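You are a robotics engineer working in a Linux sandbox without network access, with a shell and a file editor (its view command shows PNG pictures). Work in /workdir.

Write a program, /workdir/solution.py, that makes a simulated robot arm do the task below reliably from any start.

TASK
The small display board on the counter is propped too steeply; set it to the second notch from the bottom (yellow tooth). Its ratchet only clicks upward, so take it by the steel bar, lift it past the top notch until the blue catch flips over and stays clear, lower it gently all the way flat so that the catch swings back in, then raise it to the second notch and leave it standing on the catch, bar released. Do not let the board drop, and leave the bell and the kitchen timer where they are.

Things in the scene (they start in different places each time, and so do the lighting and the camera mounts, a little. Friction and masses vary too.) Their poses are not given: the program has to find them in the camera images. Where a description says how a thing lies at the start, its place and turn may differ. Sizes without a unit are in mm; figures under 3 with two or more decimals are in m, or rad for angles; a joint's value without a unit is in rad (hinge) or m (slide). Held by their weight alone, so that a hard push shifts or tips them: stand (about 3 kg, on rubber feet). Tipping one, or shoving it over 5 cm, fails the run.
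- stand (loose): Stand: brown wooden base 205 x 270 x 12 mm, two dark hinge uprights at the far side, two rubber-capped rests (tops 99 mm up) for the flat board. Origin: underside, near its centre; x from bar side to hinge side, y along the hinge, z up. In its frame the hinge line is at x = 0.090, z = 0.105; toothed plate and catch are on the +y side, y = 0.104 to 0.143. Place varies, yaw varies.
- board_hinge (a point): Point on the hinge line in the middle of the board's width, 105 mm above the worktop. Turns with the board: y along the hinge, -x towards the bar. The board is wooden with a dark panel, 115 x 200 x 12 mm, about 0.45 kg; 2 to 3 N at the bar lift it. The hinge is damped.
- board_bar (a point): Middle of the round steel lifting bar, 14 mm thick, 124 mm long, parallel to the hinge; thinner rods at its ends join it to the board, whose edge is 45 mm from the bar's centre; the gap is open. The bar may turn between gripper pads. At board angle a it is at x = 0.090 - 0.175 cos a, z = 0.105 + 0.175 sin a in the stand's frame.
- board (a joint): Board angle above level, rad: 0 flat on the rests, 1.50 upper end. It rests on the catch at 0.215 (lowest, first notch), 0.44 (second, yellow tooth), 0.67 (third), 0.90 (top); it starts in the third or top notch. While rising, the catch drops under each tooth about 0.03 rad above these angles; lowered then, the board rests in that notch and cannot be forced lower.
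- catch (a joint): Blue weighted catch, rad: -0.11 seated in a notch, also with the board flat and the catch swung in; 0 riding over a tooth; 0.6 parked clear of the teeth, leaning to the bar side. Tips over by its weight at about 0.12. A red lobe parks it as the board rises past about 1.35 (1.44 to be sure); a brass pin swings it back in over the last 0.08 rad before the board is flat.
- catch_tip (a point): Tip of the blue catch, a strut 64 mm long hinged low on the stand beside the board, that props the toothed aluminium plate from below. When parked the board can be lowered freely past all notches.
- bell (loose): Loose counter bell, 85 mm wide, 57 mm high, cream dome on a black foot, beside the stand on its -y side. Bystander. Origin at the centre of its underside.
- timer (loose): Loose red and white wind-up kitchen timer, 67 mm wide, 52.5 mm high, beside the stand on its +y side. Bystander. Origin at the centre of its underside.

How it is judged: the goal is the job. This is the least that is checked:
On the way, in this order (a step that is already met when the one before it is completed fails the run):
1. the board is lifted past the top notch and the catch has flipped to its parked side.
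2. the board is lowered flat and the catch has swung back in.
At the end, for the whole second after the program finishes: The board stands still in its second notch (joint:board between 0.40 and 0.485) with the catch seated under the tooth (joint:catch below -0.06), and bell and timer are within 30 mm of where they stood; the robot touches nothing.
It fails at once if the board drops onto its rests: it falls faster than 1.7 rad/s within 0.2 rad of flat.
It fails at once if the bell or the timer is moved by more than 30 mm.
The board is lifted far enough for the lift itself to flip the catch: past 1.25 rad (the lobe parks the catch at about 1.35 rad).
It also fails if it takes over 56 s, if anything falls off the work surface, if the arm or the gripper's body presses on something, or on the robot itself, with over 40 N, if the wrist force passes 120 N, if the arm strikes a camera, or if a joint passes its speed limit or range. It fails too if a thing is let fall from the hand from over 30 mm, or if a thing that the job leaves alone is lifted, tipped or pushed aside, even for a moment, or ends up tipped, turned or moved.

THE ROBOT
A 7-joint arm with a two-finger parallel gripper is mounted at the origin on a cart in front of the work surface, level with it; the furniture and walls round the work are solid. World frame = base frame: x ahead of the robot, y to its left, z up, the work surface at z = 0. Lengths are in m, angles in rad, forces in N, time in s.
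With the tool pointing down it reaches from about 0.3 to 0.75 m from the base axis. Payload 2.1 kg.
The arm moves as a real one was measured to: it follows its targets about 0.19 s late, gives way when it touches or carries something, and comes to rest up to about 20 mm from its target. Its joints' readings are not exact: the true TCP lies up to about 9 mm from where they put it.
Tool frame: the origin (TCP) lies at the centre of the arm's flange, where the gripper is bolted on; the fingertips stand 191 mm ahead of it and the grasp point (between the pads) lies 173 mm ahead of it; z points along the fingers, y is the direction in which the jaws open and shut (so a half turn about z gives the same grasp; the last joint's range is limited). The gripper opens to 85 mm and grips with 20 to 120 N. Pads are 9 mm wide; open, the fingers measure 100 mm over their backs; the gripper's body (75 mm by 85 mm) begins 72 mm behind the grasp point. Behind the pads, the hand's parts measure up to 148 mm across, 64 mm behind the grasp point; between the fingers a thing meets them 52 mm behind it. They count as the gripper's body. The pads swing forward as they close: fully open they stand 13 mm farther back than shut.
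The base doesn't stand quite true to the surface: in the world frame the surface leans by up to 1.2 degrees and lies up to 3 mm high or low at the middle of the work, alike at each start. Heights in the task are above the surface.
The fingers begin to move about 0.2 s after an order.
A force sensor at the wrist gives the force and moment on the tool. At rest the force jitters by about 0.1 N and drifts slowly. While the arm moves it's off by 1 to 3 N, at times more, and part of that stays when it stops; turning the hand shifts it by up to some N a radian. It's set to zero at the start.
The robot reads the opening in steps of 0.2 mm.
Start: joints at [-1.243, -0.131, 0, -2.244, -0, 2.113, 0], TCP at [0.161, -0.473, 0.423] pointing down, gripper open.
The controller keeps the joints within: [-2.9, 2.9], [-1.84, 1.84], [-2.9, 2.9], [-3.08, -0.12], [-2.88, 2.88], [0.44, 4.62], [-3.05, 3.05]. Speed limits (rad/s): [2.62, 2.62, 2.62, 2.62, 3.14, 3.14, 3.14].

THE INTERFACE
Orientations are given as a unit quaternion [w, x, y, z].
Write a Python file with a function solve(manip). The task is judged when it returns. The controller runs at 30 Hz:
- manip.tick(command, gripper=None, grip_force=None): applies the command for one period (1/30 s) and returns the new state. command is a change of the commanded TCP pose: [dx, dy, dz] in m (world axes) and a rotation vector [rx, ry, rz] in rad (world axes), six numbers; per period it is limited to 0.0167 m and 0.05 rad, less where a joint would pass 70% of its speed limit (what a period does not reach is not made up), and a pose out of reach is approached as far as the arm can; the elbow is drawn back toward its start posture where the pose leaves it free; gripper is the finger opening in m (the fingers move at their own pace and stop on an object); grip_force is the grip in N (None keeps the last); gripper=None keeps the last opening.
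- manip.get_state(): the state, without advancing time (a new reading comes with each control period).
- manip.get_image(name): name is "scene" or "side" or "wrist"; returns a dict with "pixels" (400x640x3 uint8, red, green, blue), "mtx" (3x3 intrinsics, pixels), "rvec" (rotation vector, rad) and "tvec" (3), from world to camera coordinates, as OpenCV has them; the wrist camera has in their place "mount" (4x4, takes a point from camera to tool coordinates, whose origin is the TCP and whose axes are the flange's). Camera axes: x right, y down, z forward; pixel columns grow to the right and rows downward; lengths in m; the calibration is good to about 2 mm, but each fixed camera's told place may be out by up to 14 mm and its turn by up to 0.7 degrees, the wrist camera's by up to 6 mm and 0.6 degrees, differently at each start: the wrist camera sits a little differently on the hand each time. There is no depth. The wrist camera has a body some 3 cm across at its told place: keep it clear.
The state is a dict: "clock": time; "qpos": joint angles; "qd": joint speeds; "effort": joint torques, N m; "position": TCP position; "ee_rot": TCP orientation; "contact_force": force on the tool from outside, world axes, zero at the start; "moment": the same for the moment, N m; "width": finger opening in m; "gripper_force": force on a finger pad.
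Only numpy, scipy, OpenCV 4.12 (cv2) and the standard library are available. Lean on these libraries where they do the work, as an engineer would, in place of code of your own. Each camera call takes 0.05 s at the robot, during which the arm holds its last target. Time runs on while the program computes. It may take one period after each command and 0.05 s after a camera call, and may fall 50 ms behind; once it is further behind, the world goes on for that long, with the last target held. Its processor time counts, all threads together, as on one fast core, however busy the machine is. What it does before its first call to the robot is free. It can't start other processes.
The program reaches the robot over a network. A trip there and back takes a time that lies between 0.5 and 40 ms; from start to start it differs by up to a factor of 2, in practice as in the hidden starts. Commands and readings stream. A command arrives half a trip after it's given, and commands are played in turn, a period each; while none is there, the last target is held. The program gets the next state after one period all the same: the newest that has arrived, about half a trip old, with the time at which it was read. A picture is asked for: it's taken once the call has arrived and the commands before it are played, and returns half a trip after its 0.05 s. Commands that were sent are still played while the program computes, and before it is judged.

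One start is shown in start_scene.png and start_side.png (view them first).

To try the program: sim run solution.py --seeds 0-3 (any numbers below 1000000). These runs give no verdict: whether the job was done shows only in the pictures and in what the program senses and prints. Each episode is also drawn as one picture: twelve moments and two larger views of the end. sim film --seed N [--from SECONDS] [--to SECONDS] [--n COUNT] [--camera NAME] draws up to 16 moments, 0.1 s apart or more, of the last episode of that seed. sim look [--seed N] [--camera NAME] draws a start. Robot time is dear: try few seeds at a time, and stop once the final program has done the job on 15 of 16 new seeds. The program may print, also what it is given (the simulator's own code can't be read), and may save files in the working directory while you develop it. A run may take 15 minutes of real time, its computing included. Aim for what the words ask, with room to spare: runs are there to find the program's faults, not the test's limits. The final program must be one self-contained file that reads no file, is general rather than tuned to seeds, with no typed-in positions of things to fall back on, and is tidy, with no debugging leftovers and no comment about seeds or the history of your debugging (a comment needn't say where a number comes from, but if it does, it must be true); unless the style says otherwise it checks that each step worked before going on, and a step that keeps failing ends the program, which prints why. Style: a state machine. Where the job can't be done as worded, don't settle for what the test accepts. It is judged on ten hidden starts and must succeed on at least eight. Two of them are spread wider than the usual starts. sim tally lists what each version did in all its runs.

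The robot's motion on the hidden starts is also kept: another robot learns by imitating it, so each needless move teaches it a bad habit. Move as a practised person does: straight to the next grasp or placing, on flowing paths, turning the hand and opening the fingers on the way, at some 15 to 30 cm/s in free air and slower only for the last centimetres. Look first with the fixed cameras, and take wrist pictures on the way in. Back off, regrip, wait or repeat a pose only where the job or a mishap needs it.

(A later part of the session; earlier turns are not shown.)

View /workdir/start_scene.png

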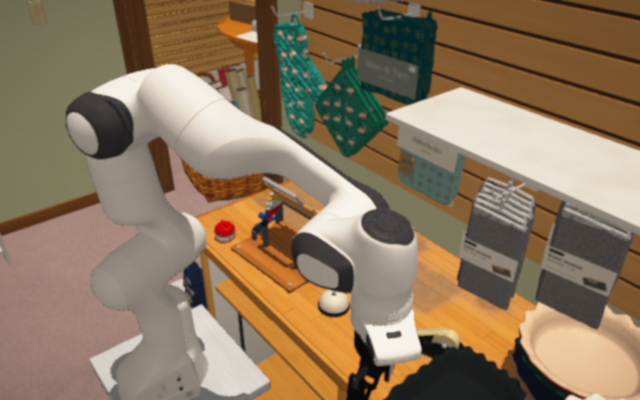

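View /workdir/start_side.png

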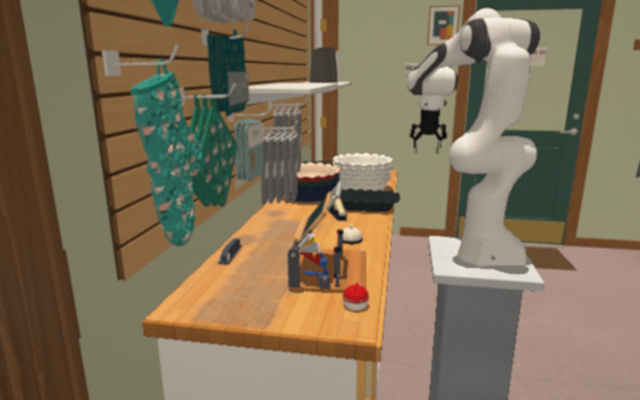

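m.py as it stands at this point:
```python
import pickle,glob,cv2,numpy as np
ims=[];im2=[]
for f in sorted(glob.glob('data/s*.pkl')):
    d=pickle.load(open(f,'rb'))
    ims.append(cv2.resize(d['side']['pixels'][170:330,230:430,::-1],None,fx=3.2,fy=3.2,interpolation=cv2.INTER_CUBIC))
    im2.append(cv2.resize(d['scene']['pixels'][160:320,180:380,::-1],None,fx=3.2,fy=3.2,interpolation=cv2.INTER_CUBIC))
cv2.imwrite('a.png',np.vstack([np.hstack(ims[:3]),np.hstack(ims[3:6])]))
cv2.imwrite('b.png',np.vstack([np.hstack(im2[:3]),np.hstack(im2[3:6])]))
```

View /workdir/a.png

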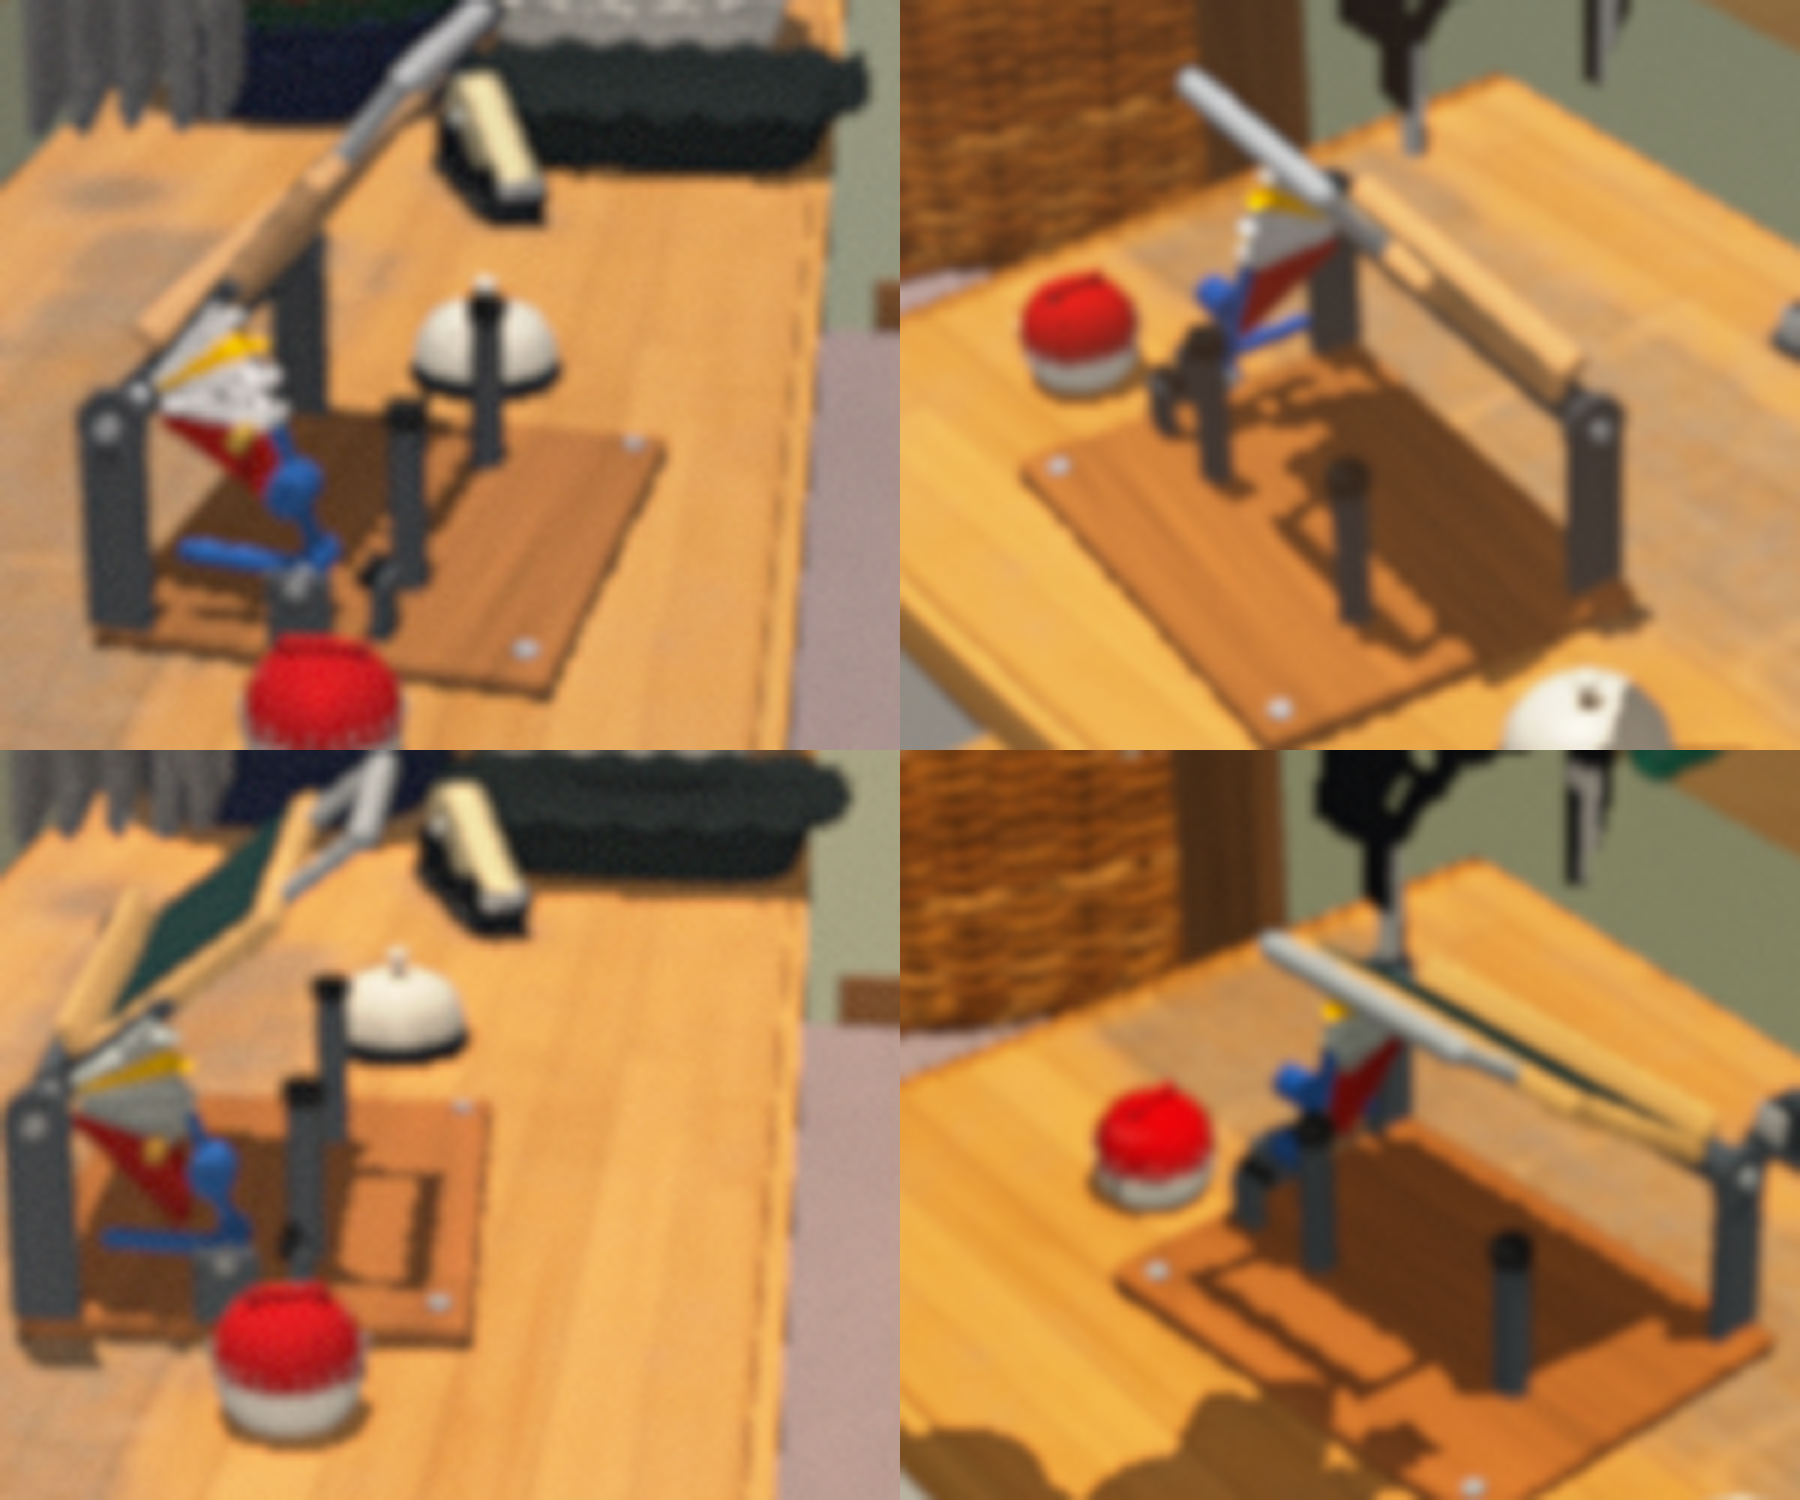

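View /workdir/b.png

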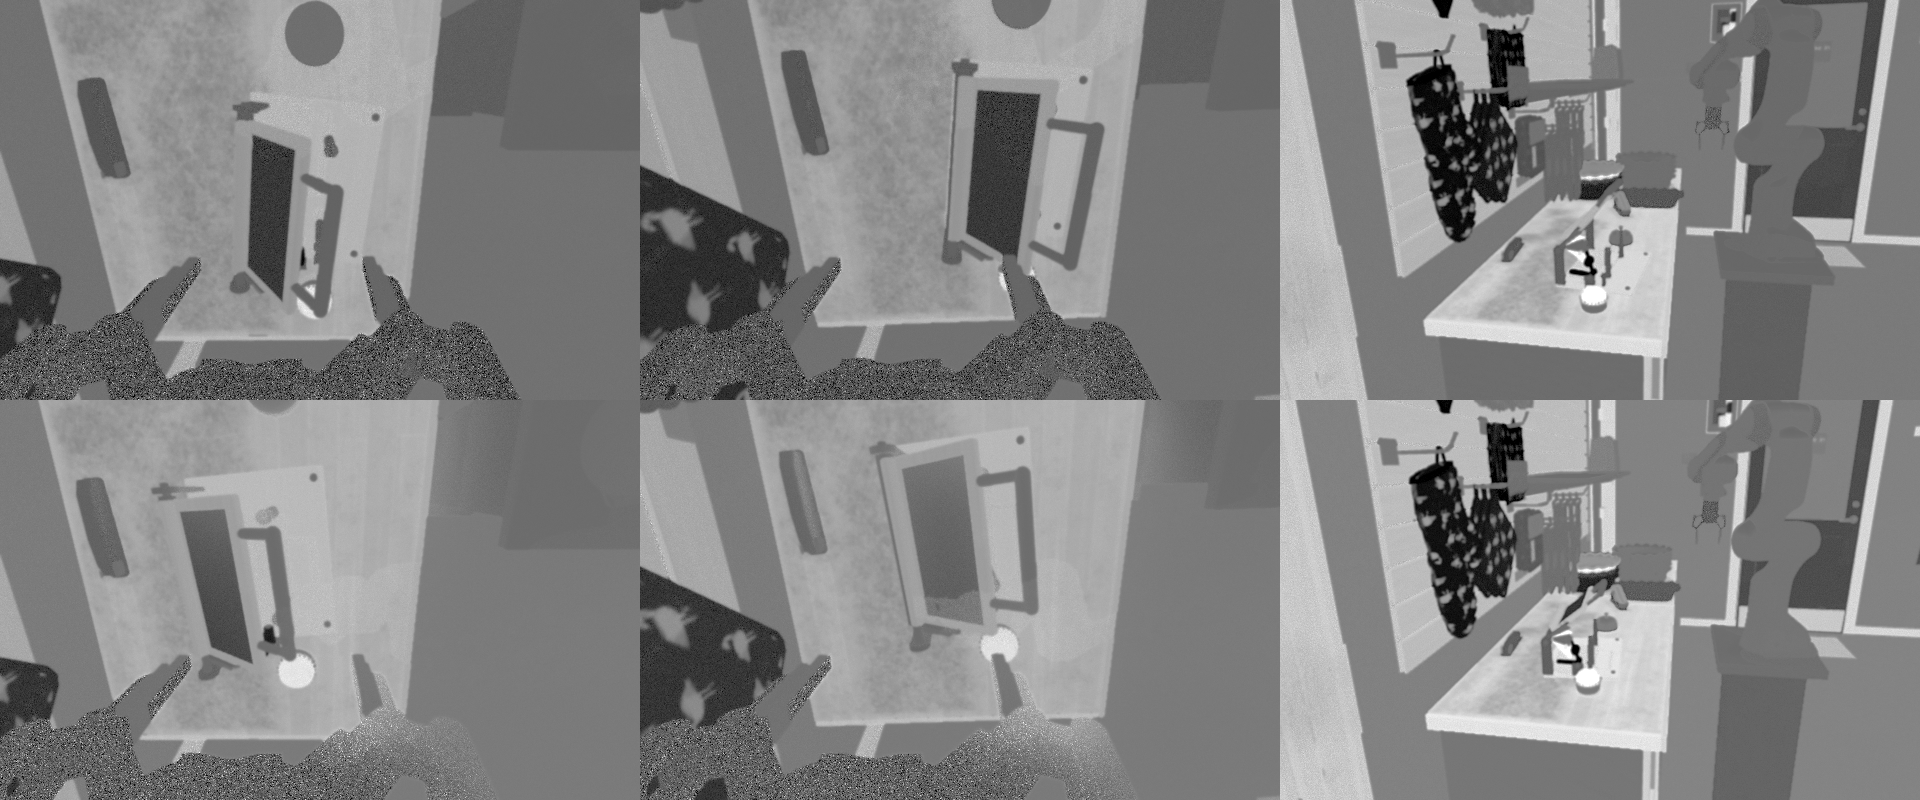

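```bash
cd /workdir; cat > ba.py <<'E'
import pickle,glob,cv2,numpy as np
from scipy.spatial.transform import Rotation as Rot
from scipy.optimize import least_squares
np.set_printoptions(precision=4,suppress=True,linewidth=200)
P=[pickle.load(open(f,'rb'))[0] for f in sorted(glob.glob('data/p*.pkl'))]
def cam(p,n):
    c=p[n]
    if n=='wrist':
        e=p['state']['ee_rot'];T=np.eye(4);T[:3,:3]=Rot.from_quat([*e[1:],e[0]]).as_matrix();T[:3,3]=p['state']['position'];T=np.linalg.inv(T@c['mount']);return np.array(c['mtx']),T[:3,:3],T[:3,3]
    return np.array(c['mtx']),cv2.Rodrigues(np.array(c['rvec']))[0],np.ravel(c['tvec'])
def Z(d,ox,oy,x0,y0):return {k:(x0+(u-ox+.5)/6-.5,y0+(v-oy+.5)/6-.5) for k,(u,v) in d.items()}
def W(d,ox):return {k:(u-ox,v) for k,(u,v) in d.items()}
obs=[(0,cam(P[0][0],'side'),Z(dict(sm=(634,441),sp=(526,648),cm=(486,297),cp=(405,405),pp=(106,427),ball=(295,487),piv=(296,585),tail=(183,548),b1=(665,441),b2=(549,688),b3=(92,632),Bp=(403,75),Bm=(484,8),up=(121,626),Y=(262,343),tip=(277,428),R=(272,500)),0,0,260,180)),
(0,cam(P[0][1],'scene'),Z(dict(sp=(1058,465),sm=(1280,709),cm=(1349,470),cp=(1204,338),pm=(1600,430),Bp=(1187,78),Bm=(1330,197),ball=(1212,292),b2=(1022,462),um=(1596,585),tail=(1305,322),Y=(1252,200),tip=(1246,268),R=(1243,330)),900,0,215,150)),
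(1,cam(P[1][0],'side'),Z(dict(sm=(462,1105),sp=(438,1302),cm=(330,982),cp=(301,1085),pp=(33,1125),ball=(212,1165),piv=(225,1264),tail=(107,1238),b1=(490,1103),b2=(471,1333),b3=(18,1322),Bp=(370,830),Bm=(385,760),up=(46,1318),Y=(185,1064),tip=(196,1115),R=(183,1218)),0,750,260,180)),
(1,cam(P[1][1],'scene'),Z(dict(sp=(1157,1271),sm=(1473,1486),cm=(1511,1245),cp=(1315,1125),pm=(1747,1175),Bp=(1272,942),Bm=(1460,1052),ball=(1288,1080),b2=(1115,1272),um=(1735,1333),Y=(1328,1012),tip=(1328,1055),b4=(1772,1335)),900,750,215,150)),
(0,cam(P[0][2],'wrist'),W(dict(sm=(375,117),sp=(354,253),P1=(252,135),P2=(295,152),P3=(282,302),P4=(248,268),Bm=(336,190),Bp=(322,311),cm=(331,150)),0)),
(0,cam(P[0][5],'wrist'),W(dict(sm=(1083,80),sp=(1057,226),P1=(977,90),P2=(1040,94),P4=(966,232),Bm=(1098,128),Bp=(1071,264)),640)),
(1,cam(P[1][2],'wrist'),W(dict(sm=(313,77),sp=(327,224),P1=(181,112),P2=(226,109),P3=(252,264),P4=(210,245),Bm=(273,132),b1=(322,65)),0)),
(1,cam(P[1][5],'wrist'),W(dict(sm=(1020,40),P1=(902,68),P2=(962,55),P3=(983,224),P4=(925,209),Bm=(1023,71),Bp=(1033,209)),640))]
init=dict(sm=(-.085,-.11,.012),sp=(-.085,.12,.012),cm=(-.02,-.08,.099),cp=(-.02,.08,.099),pp=(.09,.14,.105),pm=(.09,-.12,.105),ball=(0,.12,.08),piv=(0,.14,.03),tail=(.05,.12,.03),b1=(-.1,-.125,.012),b2=(-.1,.145,.012),b3=(.105,.145,.012),b4=(.105,-.125,.012),up=(.09,.14,.012),um=(.09,-.12,.012),tip=(0,.11,.1),
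Bp=(.175,.062,0),Bm=(.175,-.062,0),Y=(.07,.11,-.03),R=(.03,.11,-.07),P1=(.03,-.09,.01),P2=(.12,-.09,.01),P3=(.12,.09,.01),P4=(.03,.09,.01))
K=list(init);X0=np.array([init[k] for k in K]);ang=[.9,.67]
sig=np.full(X0.shape,.05)
for k,ax in dict(sm=[2],sp=[2],cm=[2],cp=[2],pp=[0,2],pm=[0,2],b1=[2],b2=[2],b3=[2],b4=[2],up=[0,2],um=[0,2],Bp=[0,2],Bm=[0,2]).items():sig[K.index(k),ax]=.0003
sig[K.index('Bp'),1]=sig[K.index('Bm'),1]=.002
def res(v):
    X=v[:X0.size].reshape(-1,3);S=v[X0.size:X0.size+6].reshape(2,3);C=v[X0.size+6:].reshape(-1,6)
    r=[((X-X0)/sig).ravel(),(C/np.array([.008]*6)).ravel()]
    for (i,(M,R,t),d),c in zip(obs,C):
        for k,uv in d.items():
            x=X[K.index(k)]
            if k[0].isupper():
                a=ang[i];x=np.array([.09-x[0]*np.cos(a)+x[2]*np.sin(a),x[1],.105+x[0]*np.sin(a)+x[2]*np.cos(a)])
            w=Rot.from_euler('z',S[i,2]).apply(x)+[*S[i,:2],0]
            q=M@(Rot.from_rotvec(c[:3]).apply(R@w+t)+c[3:]);r.append((q[:2]/q[2]-uv)/.7)
    return np.concatenate(r)
s=least_squares(res,np.r_[X0.ravel(),.455,.27,-.07,.52,.2,.14,np.zeros(48)],loss='soft_l1',x_scale=.01)
for k,x in zip(K,s.x[:X0.size].reshape(-1,3)):print(k,x)
print(s.x[X0.size:].reshape(-1,6),np.std(s.fun))
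E
python3 ba.py
```

```text
sm [-0.0839 -0.1138  0.0121]
sp [-0.0824  0.1183  0.0121]
cm [-0.0189 -0.0727  0.0989]
cp [-0.018   0.069   0.0989]
pp [0.09   0.1457 0.105 ]
pm [ 0.09   -0.1192  0.105 ]
ball [0.0152 0.1261 0.0795]
piv [0.01   0.1403 0.0409]
tail [0.0657 0.1218 0.0429]
b1 [-0.0982 -0.1294  0.012 ]
b2 [-0.0969  0.1369  0.0119]
b3 [0.1    0.1463 0.012 ]
b4 [ 0.1008 -0.1314  0.012 ]
up [0.09   0.1391 0.012 ]
um [ 0.09   -0.1173  0.012 ]
tip [0.0269 0.1094 0.0974]
Bp [0.1751 0.0633 0.0001]
Bm [ 0.1751 -0.0633  0.    ]
Y [ 0.0581  0.1104 -0.0249]
R [ 0.0086  0.1089 -0.0785]
P1 [ 0.0307 -0.0874  0.0066]
P2 [ 0.1158 -0.0864  0.0048]
P3 [0.1211 0.0837 0.0114]
P4 [0.0362 0.0812 0.0112]
[[ 0.465   0.2142 -0.091   0.5393  0.1749  0.1084]
 [-0.0073  0.0027 -0.0078 -0.0017  0.0086 -0.0067]
 [-0.0007 -0.0002  0.019   0.0009 -0.0042 -0.004 ]
 [-0.0013  0.0094 -0.0043  0.0022  0.0017 -0.0094]
 [-0.0016 -0.0035  0.0069  0.0002 -0.0002  0.0027]
 [ 0.0056 -0.0066 -0.0148 -0.0002 -0.0005 -0.0032]
 [ 0.0032 -0.0125 -0.0032  0.0008 -0.0029 -0.0061]
 [ 0.0035  0.0013 -0.0051 -0.0012 -0.0018 -0.0025]
 [ 0.0003 -0.0045  0.0013 -0.0006 -0.0044 -0.0059]] 0.6948239685475028
```

```bash
cd /workdir; cat > vis.py <<'E'
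import itertools
from dataclasses import dataclass, replace

import cv2
import numpy as np
from scipy.optimize import least_squares
from scipy.spatial.transform import Rotation

cv2.setNumThreads(1)

# ---------------------------------------------------------------- the stand
HINGE = np.array([0.090, 0.0, 0.105])
BAR_ARM = 0.175
BAR_RADIUS = 0.007
START_NOTCHES = (0.67, 0.90)
SECOND_NOTCH = 0.44
ROD_Y, ROD_RADIUS = 0.062, 0.0055
PANEL_FRONT, PANEL_Y, PANEL_TOP = 0.119, 0.086, 0.007
SCREWS = np.array([[-0.083, -0.114, 0.013], [-0.083, 0.118, 0.013]])
SCREW_RADIUS = 0.005
CATCH_PIVOT = np.array([0.010, 0.0, 0.041])
CATCH_SEATED, CATCH_PARKED = -0.11, 0.60
EX, EY, EZ = np.eye(3)


def line(a, b, n):
    return np.linspace(a, b, n)


def board_axes(angle):
    """Rows: hinge to bar, along the hinge, out of the board's top (stand frame)."""
    c, s = np.cos(angle), np.sin(angle)
    return np.array([[-c, 0, s], [0, 1, 0], [s, 0, c]])


def on_board(points, angle):
    return HINGE + np.asarray(points) @ board_axes(angle)


def catch_points(angle):
    """Points on the blue catch's weight, strut and tail (stand frame)."""
    seated = np.vstack([line([0.005, 0.126, 0.034], [0.006, 0.126, 0.043], 4),
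                        line([0.003, 0.110, 0.012], [0.015, 0.110, 0.055], 4),
                        line([0.018, 0.122, 0.001], [0.052, 0.122, 0.002], 6)])
    return CATCH_PIVOT + Rotation.from_rotvec(-EY * (angle - CATCH_SEATED)).apply(seated)


@dataclass
class Stand:
    origin: np.ndarray
    rot: np.ndarray
    notch: float = max(START_NOTCHES)

    @property
    def yaw(self):
        return np.arctan2(-self.rot[0, 1], self.rot[1, 1])

    def to_world(self, points):
        return self.origin + points @ self.rot.T

    def bar(self, angle):
        return self.to_world(on_board([BAR_ARM, 0, 0], angle))

    def axes(self, angle):
        return board_axes(angle) @ self.rot.T

    def angle_of(self, point):
        x, _, z = (point - self.origin) @ self.rot - HINGE
        return np.arctan2(z, -x)


def yawed(yaw):
    return Rotation.from_rotvec(EZ * yaw).as_matrix()


# ------------------------------------------------------------------- vision
@dataclass
class View:
    """A picture with its camera's intrinsics, axes and centre in the world."""
    pixels: np.ndarray
    mtx: np.ndarray
    rot: np.ndarray
    centre: np.ndarray

    def project(self, points):
        p = (points - self.centre) @ (self.rot @ self.mtx.T)
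        return p[..., :2] / p[..., 2:]

    def ray(self, pixel):
        return self.rot @ np.linalg.solve(self.mtx, [*pixel, 1.0])

    def woodness(self):
        """High on wood, low on steel, posts and panel; shadows hardly change it."""
        red, _, blue = cv2.split(cv2.GaussianBlur(self.pixels, (3, 3), 0).astype(np.float32))
        return (red - blue) / (red + blue + 20)

    def blueness(self):
        red, green, blue = cv2.split(self.pixels.astype(np.float32))
        return np.clip((blue - np.maximum(red, green) - 15) / 30, 0, 1)


def sample(image, pixels):
    """Bilinear values at an (n, m, 2) array of pixels; zero outside the image."""
    return cv2.remap(image, pixels.astype(np.float32), None, cv2.INTER_LINEAR)


def blur(image, sigma):
    return cv2.GaussianBlur(image, (0, 0), sigma)


def grid(*axes):
    return np.array(list(itertools.product(*axes)))


def best_placing(view, layers, pivot, places, yaws):
    """Best (score, place, yaw) of a stand with its point `pivot` at one of `places`.

    Each layer is (image, points): the image should be high where the points fall.
    """
    best = (-np.inf, None, None)
    for yaw in yaws:
        score = sum(sample(image, view.project(places[:, None] + (points - pivot) @ yawed(yaw).T)).mean(1)
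                    for image, points in layers)
        if score.max() > best[0]:
            best = (score.max(), places[score.argmax()], yaw)
    return best


POSTS = np.vstack([line([0.090, 0.137, 0.025], [0.090, 0.137, 0.105], 8),
                   line([0.090, -0.115, 0.025], [0.090, -0.115, 0.085], 3),
                   line([-0.018, 0.071, 0.022], [-0.018, 0.071, 0.094], 6),
                   line([-0.018, -0.071, 0.022], [-0.018, -0.071, 0.094], 6),
                   np.repeat(SCREWS, 3, axis=0)])


def find_stand(view):
    """Rough pose of the stand in a fixed camera, from its blue catch and dark posts."""
    blue = view.blueness()
    grey = np.clip((0.35 - view.woodness()) / 0.25, 0, 1)
    catch = catch_points(CATCH_SEATED)
    pivot = catch.mean(0)
    layers = [(blur(blue, 1.0), catch), (2 * (blur(grey, 1.0) - cv2.blur(grey, (21, 21))), POSTS)]
    _, _, stats, centres = cv2.connectedComponentsWithStats((blur(blue, 2.0) > 0.2).astype(np.uint8))
    found = []
    for area, centre in zip(stats[1:, cv2.CC_STAT_AREA], centres[1:]):
        ray = view.ray(centre)
        place = view.centre + ray * (pivot[2] - view.centre[2]) / ray[2]
        if area < 30 or ray[2] >= 0 or not 0.25 < np.hypot(*place[:2]) < 0.95:
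            continue
        steps = np.array([0.004 * view.rot[:, 0], 0.004 * view.rot[:, 1], 0.03 * ray])
        places = place + grid(range(-3, 4), range(-3, 4), range(-2, 3)) @ steps
        score, place, yaw = best_placing(view, layers, pivot, places, np.arange(-1.0, 1.01, 0.05))
        places = place + grid(*[np.linspace(-0.6, 0.6, 5)] * 3) @ steps
        score, place, yaw = best_placing(view, layers, pivot, places, yaw + np.linspace(-0.04, 0.04, 5))
        found.append((score, Stand(place - yawed(yaw) @ pivot, yawed(yaw))))
    return max(found, key=lambda f: f[0], default=(0.0, None))


def catch_angle(view, stand):
    """The catch's angle and how well the blue in the picture bears it out."""
    angles = np.arange(-0.25, 0.8, 0.05)
    pixels = view.project(stand.to_world(np.array([catch_points(a) for a in angles])))
    scores = sample(blur(view.blueness(), 1.0), pixels).mean(1)
    return angles[scores.argmax()], scores.max()


def find_board(view, rough):
    """Search a wrist picture round a rough pose for the bar, its rods and the panel."""
    wood = np.clip(cv2.resize(view.woodness(), None, fx=1, fy=1), 0.05, 0.25) / 0.2
    wood = cv2.blur(wood, (7, 7)) - 0.75
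    handle = np.vstack([line([BAR_ARM, -ROD_Y, 0], [BAR_ARM, ROD_Y, 0], 6)]
                       + [line([0.14, y, 0], [0.16, y, 0], 2) for y in (-ROD_Y, ROD_Y)])
    panel = grid([0.05, 0.11], [-0.076, -0.03, 0.03, 0.076], [PANEL_TOP])
    frame = np.vstack([grid([0.05, 0.11], [-0.095, 0.095], [PANEL_TOP]),
                       grid([0.128, 0.155, 0.192], [-0.03, 0.03], [0.0]),
                       grid([0.15, BAR_ARM], [-0.082, 0.082], [0.0])])
    places = rough.origin * [1, 1, 0] + grid(np.arange(-0.048, 0.05, 0.006), np.arange(-0.088, 0.09, 0.008), [0.0])
    found = []
    for notch in START_NOTCHES:
        layers = [(-wood, on_board(np.vstack([handle, panel]), notch)), (wood, on_board(frame, notch))]
        _, place, yaw = best_placing(view, layers, np.zeros(3), places, rough.yaw + np.linspace(-0.1, 0.1, 5))
        found.append(Stand(place, yawed(yaw), notch))
    return found


def outline(eye, angle):
    """Points on edges between steel or panel and wood, with directions along them and to the wood."""
    edges = []
    axes = board_axes(angle)
    for a, b, n, radius in ([[BAR_ARM, -0.05, 0], [BAR_ARM, 0.05, 0], 12, BAR_RADIUS],
                            [[0.140, -ROD_Y, 0], [0.162, -ROD_Y, 0], 4, ROD_RADIUS],
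                            [[0.140, ROD_Y, 0], [0.162, ROD_Y, 0], 4, ROD_RADIUS]):
        points = on_board(line(a, b, n), angle)
        along = (points[-1] - points[0]) / np.linalg.norm(points[-1] - points[0])
        side = np.cross(along, points[0] - eye)
        side /= np.linalg.norm(side)
        edges += [(p + s * radius * side, along, s * side) for p in points for s in (-1, 1)]
    for p in on_board(line([PANEL_FRONT, -0.075, PANEL_TOP], [PANEL_FRONT, 0.075, PANEL_TOP], 12), angle):
        edges.append((p, axes[1], axes[0]))
    for s in (-1, 1):
        for p in on_board(line([0.05, s * PANEL_Y, PANEL_TOP], [0.11, s * PANEL_Y, PANEL_TOP], 8), angle):
            edges.append((p, axes[0], s * axes[1]))
        for screw in SCREWS:
            edges += [(screw + s * SCREW_RADIUS * EX, EY, s * EX), (screw + s * SCREW_RADIUS * EY, EX, s * EY)]
    return np.array(edges).transpose(1, 0, 2)


def fit_board(view, stand):
    """Refine a pose on the edges in a wrist picture; also gives the share of edges that agree."""
    wood = np.minimum(view.woodness(), 0.35)
    points, along, out = outline((view.centre - stand.origin) @ stand.rot, stand.notch)
    pivot = on_board([BAR_ARM, 0, 0], stand.notch)

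    def posed(v):
        rot = cv2.Rodrigues(np.array([v[4], v[5], 0.0]))[0] @ cv2.Rodrigues(EZ * v[3])[0]
        return Stand(v[:3] - rot @ pivot, rot, stand.notch)

    v = np.array([*stand.bar(stand.notch), stand.yaw, 0, 0])
    for reach in (12, 6, 3):
        now = posed(v)
        pixels, ahead, outside = (view.project(now.to_world(points + 0.001 * d)) for d in (0, along, out))
        normal = (ahead - pixels)[:, ::-1] * [1, -1]
        normal *= (np.sign(np.sum(normal * (outside - pixels), 1)) / np.linalg.norm(normal, axis=1))[:, None]
        offsets = np.arange(-reach, reach + 0.1, 0.25)
        across = pixels[:, None] + offsets[:, None] * normal[:, None]
        rise = sample(wood, across + normal[:, None]) - sample(wood, across - normal[:, None])
        edge = pixels + offsets[rise.argmax(1), None] * normal
        seen = (rise.max(1) > 0.04) & np.all((edge > 3) & (edge < np.array(wood.shape[::-1]) - 4), axis=1)

        def misses(v):
            trial = posed(v)
            miss = np.sum((view.project(trial.to_world(points)) - edge) * normal, 1)
            return np.r_[miss[seen], v[4:] / 0.02, trial.origin[2] / 0.02]

        fit = least_squares(misses, v, loss="cauchy", f_scale=reach / 4, x_scale=0.01, max_nfev=6)
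        v = fit.x
    return np.sum(np.abs(fit.fun[:-3]) < 1.0) / len(points), posed(v)
E
cat > t1.py <<'E'
from vis import *
import pickle,glob,time
np.set_printoptions(precision=4,suppress=True,linewidth=200)
def fixed(c):
    R=cv2.Rodrigues(np.array(c['rvec']))[0];return View(c['pixels'],np.array(c['mtx']),R.T,-R.T@np.ravel(c['tvec']))
def wrist(c,s):
    e=s['ee_rot'];R=Rotation.from_quat([*e[1:],e[0]]).as_matrix();M=np.array(c['mount']);return View(c['pixels'],np.array(c['mtx']),R@M[:3,:3],s['position']+R@M[:3,3])
def draw(v,P,box,k):
    x,y,w,h=box;im=cv2.resize(v.pixels[y:y+h,x:x+w,::-1],None,fx=k,fy=k,interpolation=cv2.INTER_CUBIC)
    for p in v.project(P):cv2.circle(im,tuple(int(round(t)) for t in (p-[x,y]+.5)*k-.5),2,(0,255,0),-1)
    return im
def tile(ims,n,f):
    ims=ims+[ims[0]*0]*(-len(ims)%n);cv2.imwrite(f,np.vstack([np.hstack(ims[i:i+n]) for i in range(0,len(ims),n)]))
if __name__=='__main__':
  ims=[]
  for f in sorted(glob.glob('data/s*.pkl')):
    v=fixed(pickle.load(open(f,'rb'))['side']);t=time.process_time();sc,s=find_stand(v);print(round(sc,2),s.origin,s.yaw,catch_angle(v,s),time.process_time()-t)
    ims.append(draw(v,s.to_world(np.vstack([POSTS,catch_points(-.11)])),(230,180,160,130),4))
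  tile(ims,3,'a.png');ims=[]
  for f in sorted(glob.glob('data/p*.pkl')):
    pics=pickle.load(open(f,'rb'))[0];sc,r=find_stand(fixed(pics[0]['side']));print(r.origin,r.yaw)
    for p in pics[1:]:
        v=wrist(p['wrist'],p['state']);t=time.process_time();c=find_board(v,r);t1=time.process_time();F=[fit_board(v,s) for s in c];t2=time.process_time()
        q,s=max(F,key=lambda f:f[0]);print([round(f[0],2) for f in F],s.notch,s.origin,s.bar(s.notch),Rotation.from_matrix(s.rot).as_euler('xyz'),round(t1-t,3),round(t2-t1,3))
        ims.append(draw(v,s.to_world(outline((v.centre-s.origin)@s.rot,s.notch)[0]),(160,0,320,400),1.25))
  tile(ims,5,'b.png')
E
python3 t1.py
```

View /workdir/a.png

View /workdir/b.png

```text
1.5 [ 0.5287  0.1454 -0.0185] 0.08000000000000097 (np.float64(-0.10000000000000003), np.float32(0.68158656)) 0.02877939900000004
1.64 [ 0.5623  0.2542 -0.0144] 0.03000000000000093 (np.float64(-0.10000000000000003), np.float32(0.8707568)) 0.026784280000000105
1.79 [ 0.459   0.2232 -0.0163] -0.09999999999999919 (np.float64(-0.10000000000000003), np.float32(0.8587362)) 0.026684160000000068
1.38 [0.4527 0.1715 0.005 ] 0.37000000000000116 (np.float64(-0.10000000000000003), np.float32(0.72362083)) 0.02653342000000003
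1.32 [ 0.5198  0.2631 -0.0223] 0.25000000000000105 (np.float64(-0.10000000000000003), np.float32(0.69794995)) 0.04147437999999992
1.72 [ 0.5376  0.1481 -0.0103] -0.3999999999999994 (np.float64(-0.10000000000000003), np.float32(0.6822046)) 0.02822062000000014
[ 0.4591  0.2232 -0.0163] -0.09999999999999919
[np.float64(0.43), np.float64(0.53)] 0.9 [ 0.4647  0.2104 -0.0032] [0.447  0.2159 0.2389] [-0.0164  0.0025 -0.0883] 0.006 0.021
[np.float64(0.79), np.float64(0.83)] 0.9 [0.4695 0.206  0.0052] [0.4491 0.2118 0.2471] [-0.016  -0.0082 -0.0931] 0.006 0.02
[np.float64(0.79), np.float64(0.47)] 0.67 [0.4519 0.2083 0.0296] [0.4521 0.2129 0.2483] [-0.0213  0.2166 -0.0948] 0.006 0.017
[np.float64(0.72), np.float64(0.71)] 0.67 [0.451  0.2107 0.0309] [0.4513 0.2152 0.2496] [-0.0209  0.2169 -0.0985] 0.006 0.022
[np.float64(0.71), np.float64(0.78)] 0.9 [0.4715 0.2065 0.0033] [0.4504 0.2101 0.2451] [-0.0063 -0.0106 -0.0966] 0.007 0.019
[ 0.5286  0.1458 -0.0185] 0.08000000000000097
[np.float64(0.72), np.float64(0.66)] 0.67 [0.5358 0.1688 0.0025] [0.4909 0.1662 0.2167] [-0.0111  0.0105  0.1111] 0.006 0.019
[np.float64(0.88), np.float64(0.34)] 0.67 [0.5401 0.1691 0.0042] [0.4942 0.1665 0.2181] [-0.0105  0.0056  0.1065] 0.006 0.017
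[np.float64(0.67), np.float64(0.36)] 0.67 [0.5437 0.1709 0.0079] [0.4968 0.1659 0.2216] [ 0.0005 -0.0002  0.1036] 0.007 0.016
[np.float64(0.75), np.float64(0.62)] 0.67 [0.5428 0.1727 0.0082] [0.4959 0.1687 0.2219] [-0.0047  0.0003  0.1067] 0.007 0.019
[np.float64(0.89), np.float64(0.62)] 0.67 [0.5421 0.1682 0.0047] [0.4955 0.1645 0.2185] [-0.0053  0.0019  0.1039] 0.006 0.019
```

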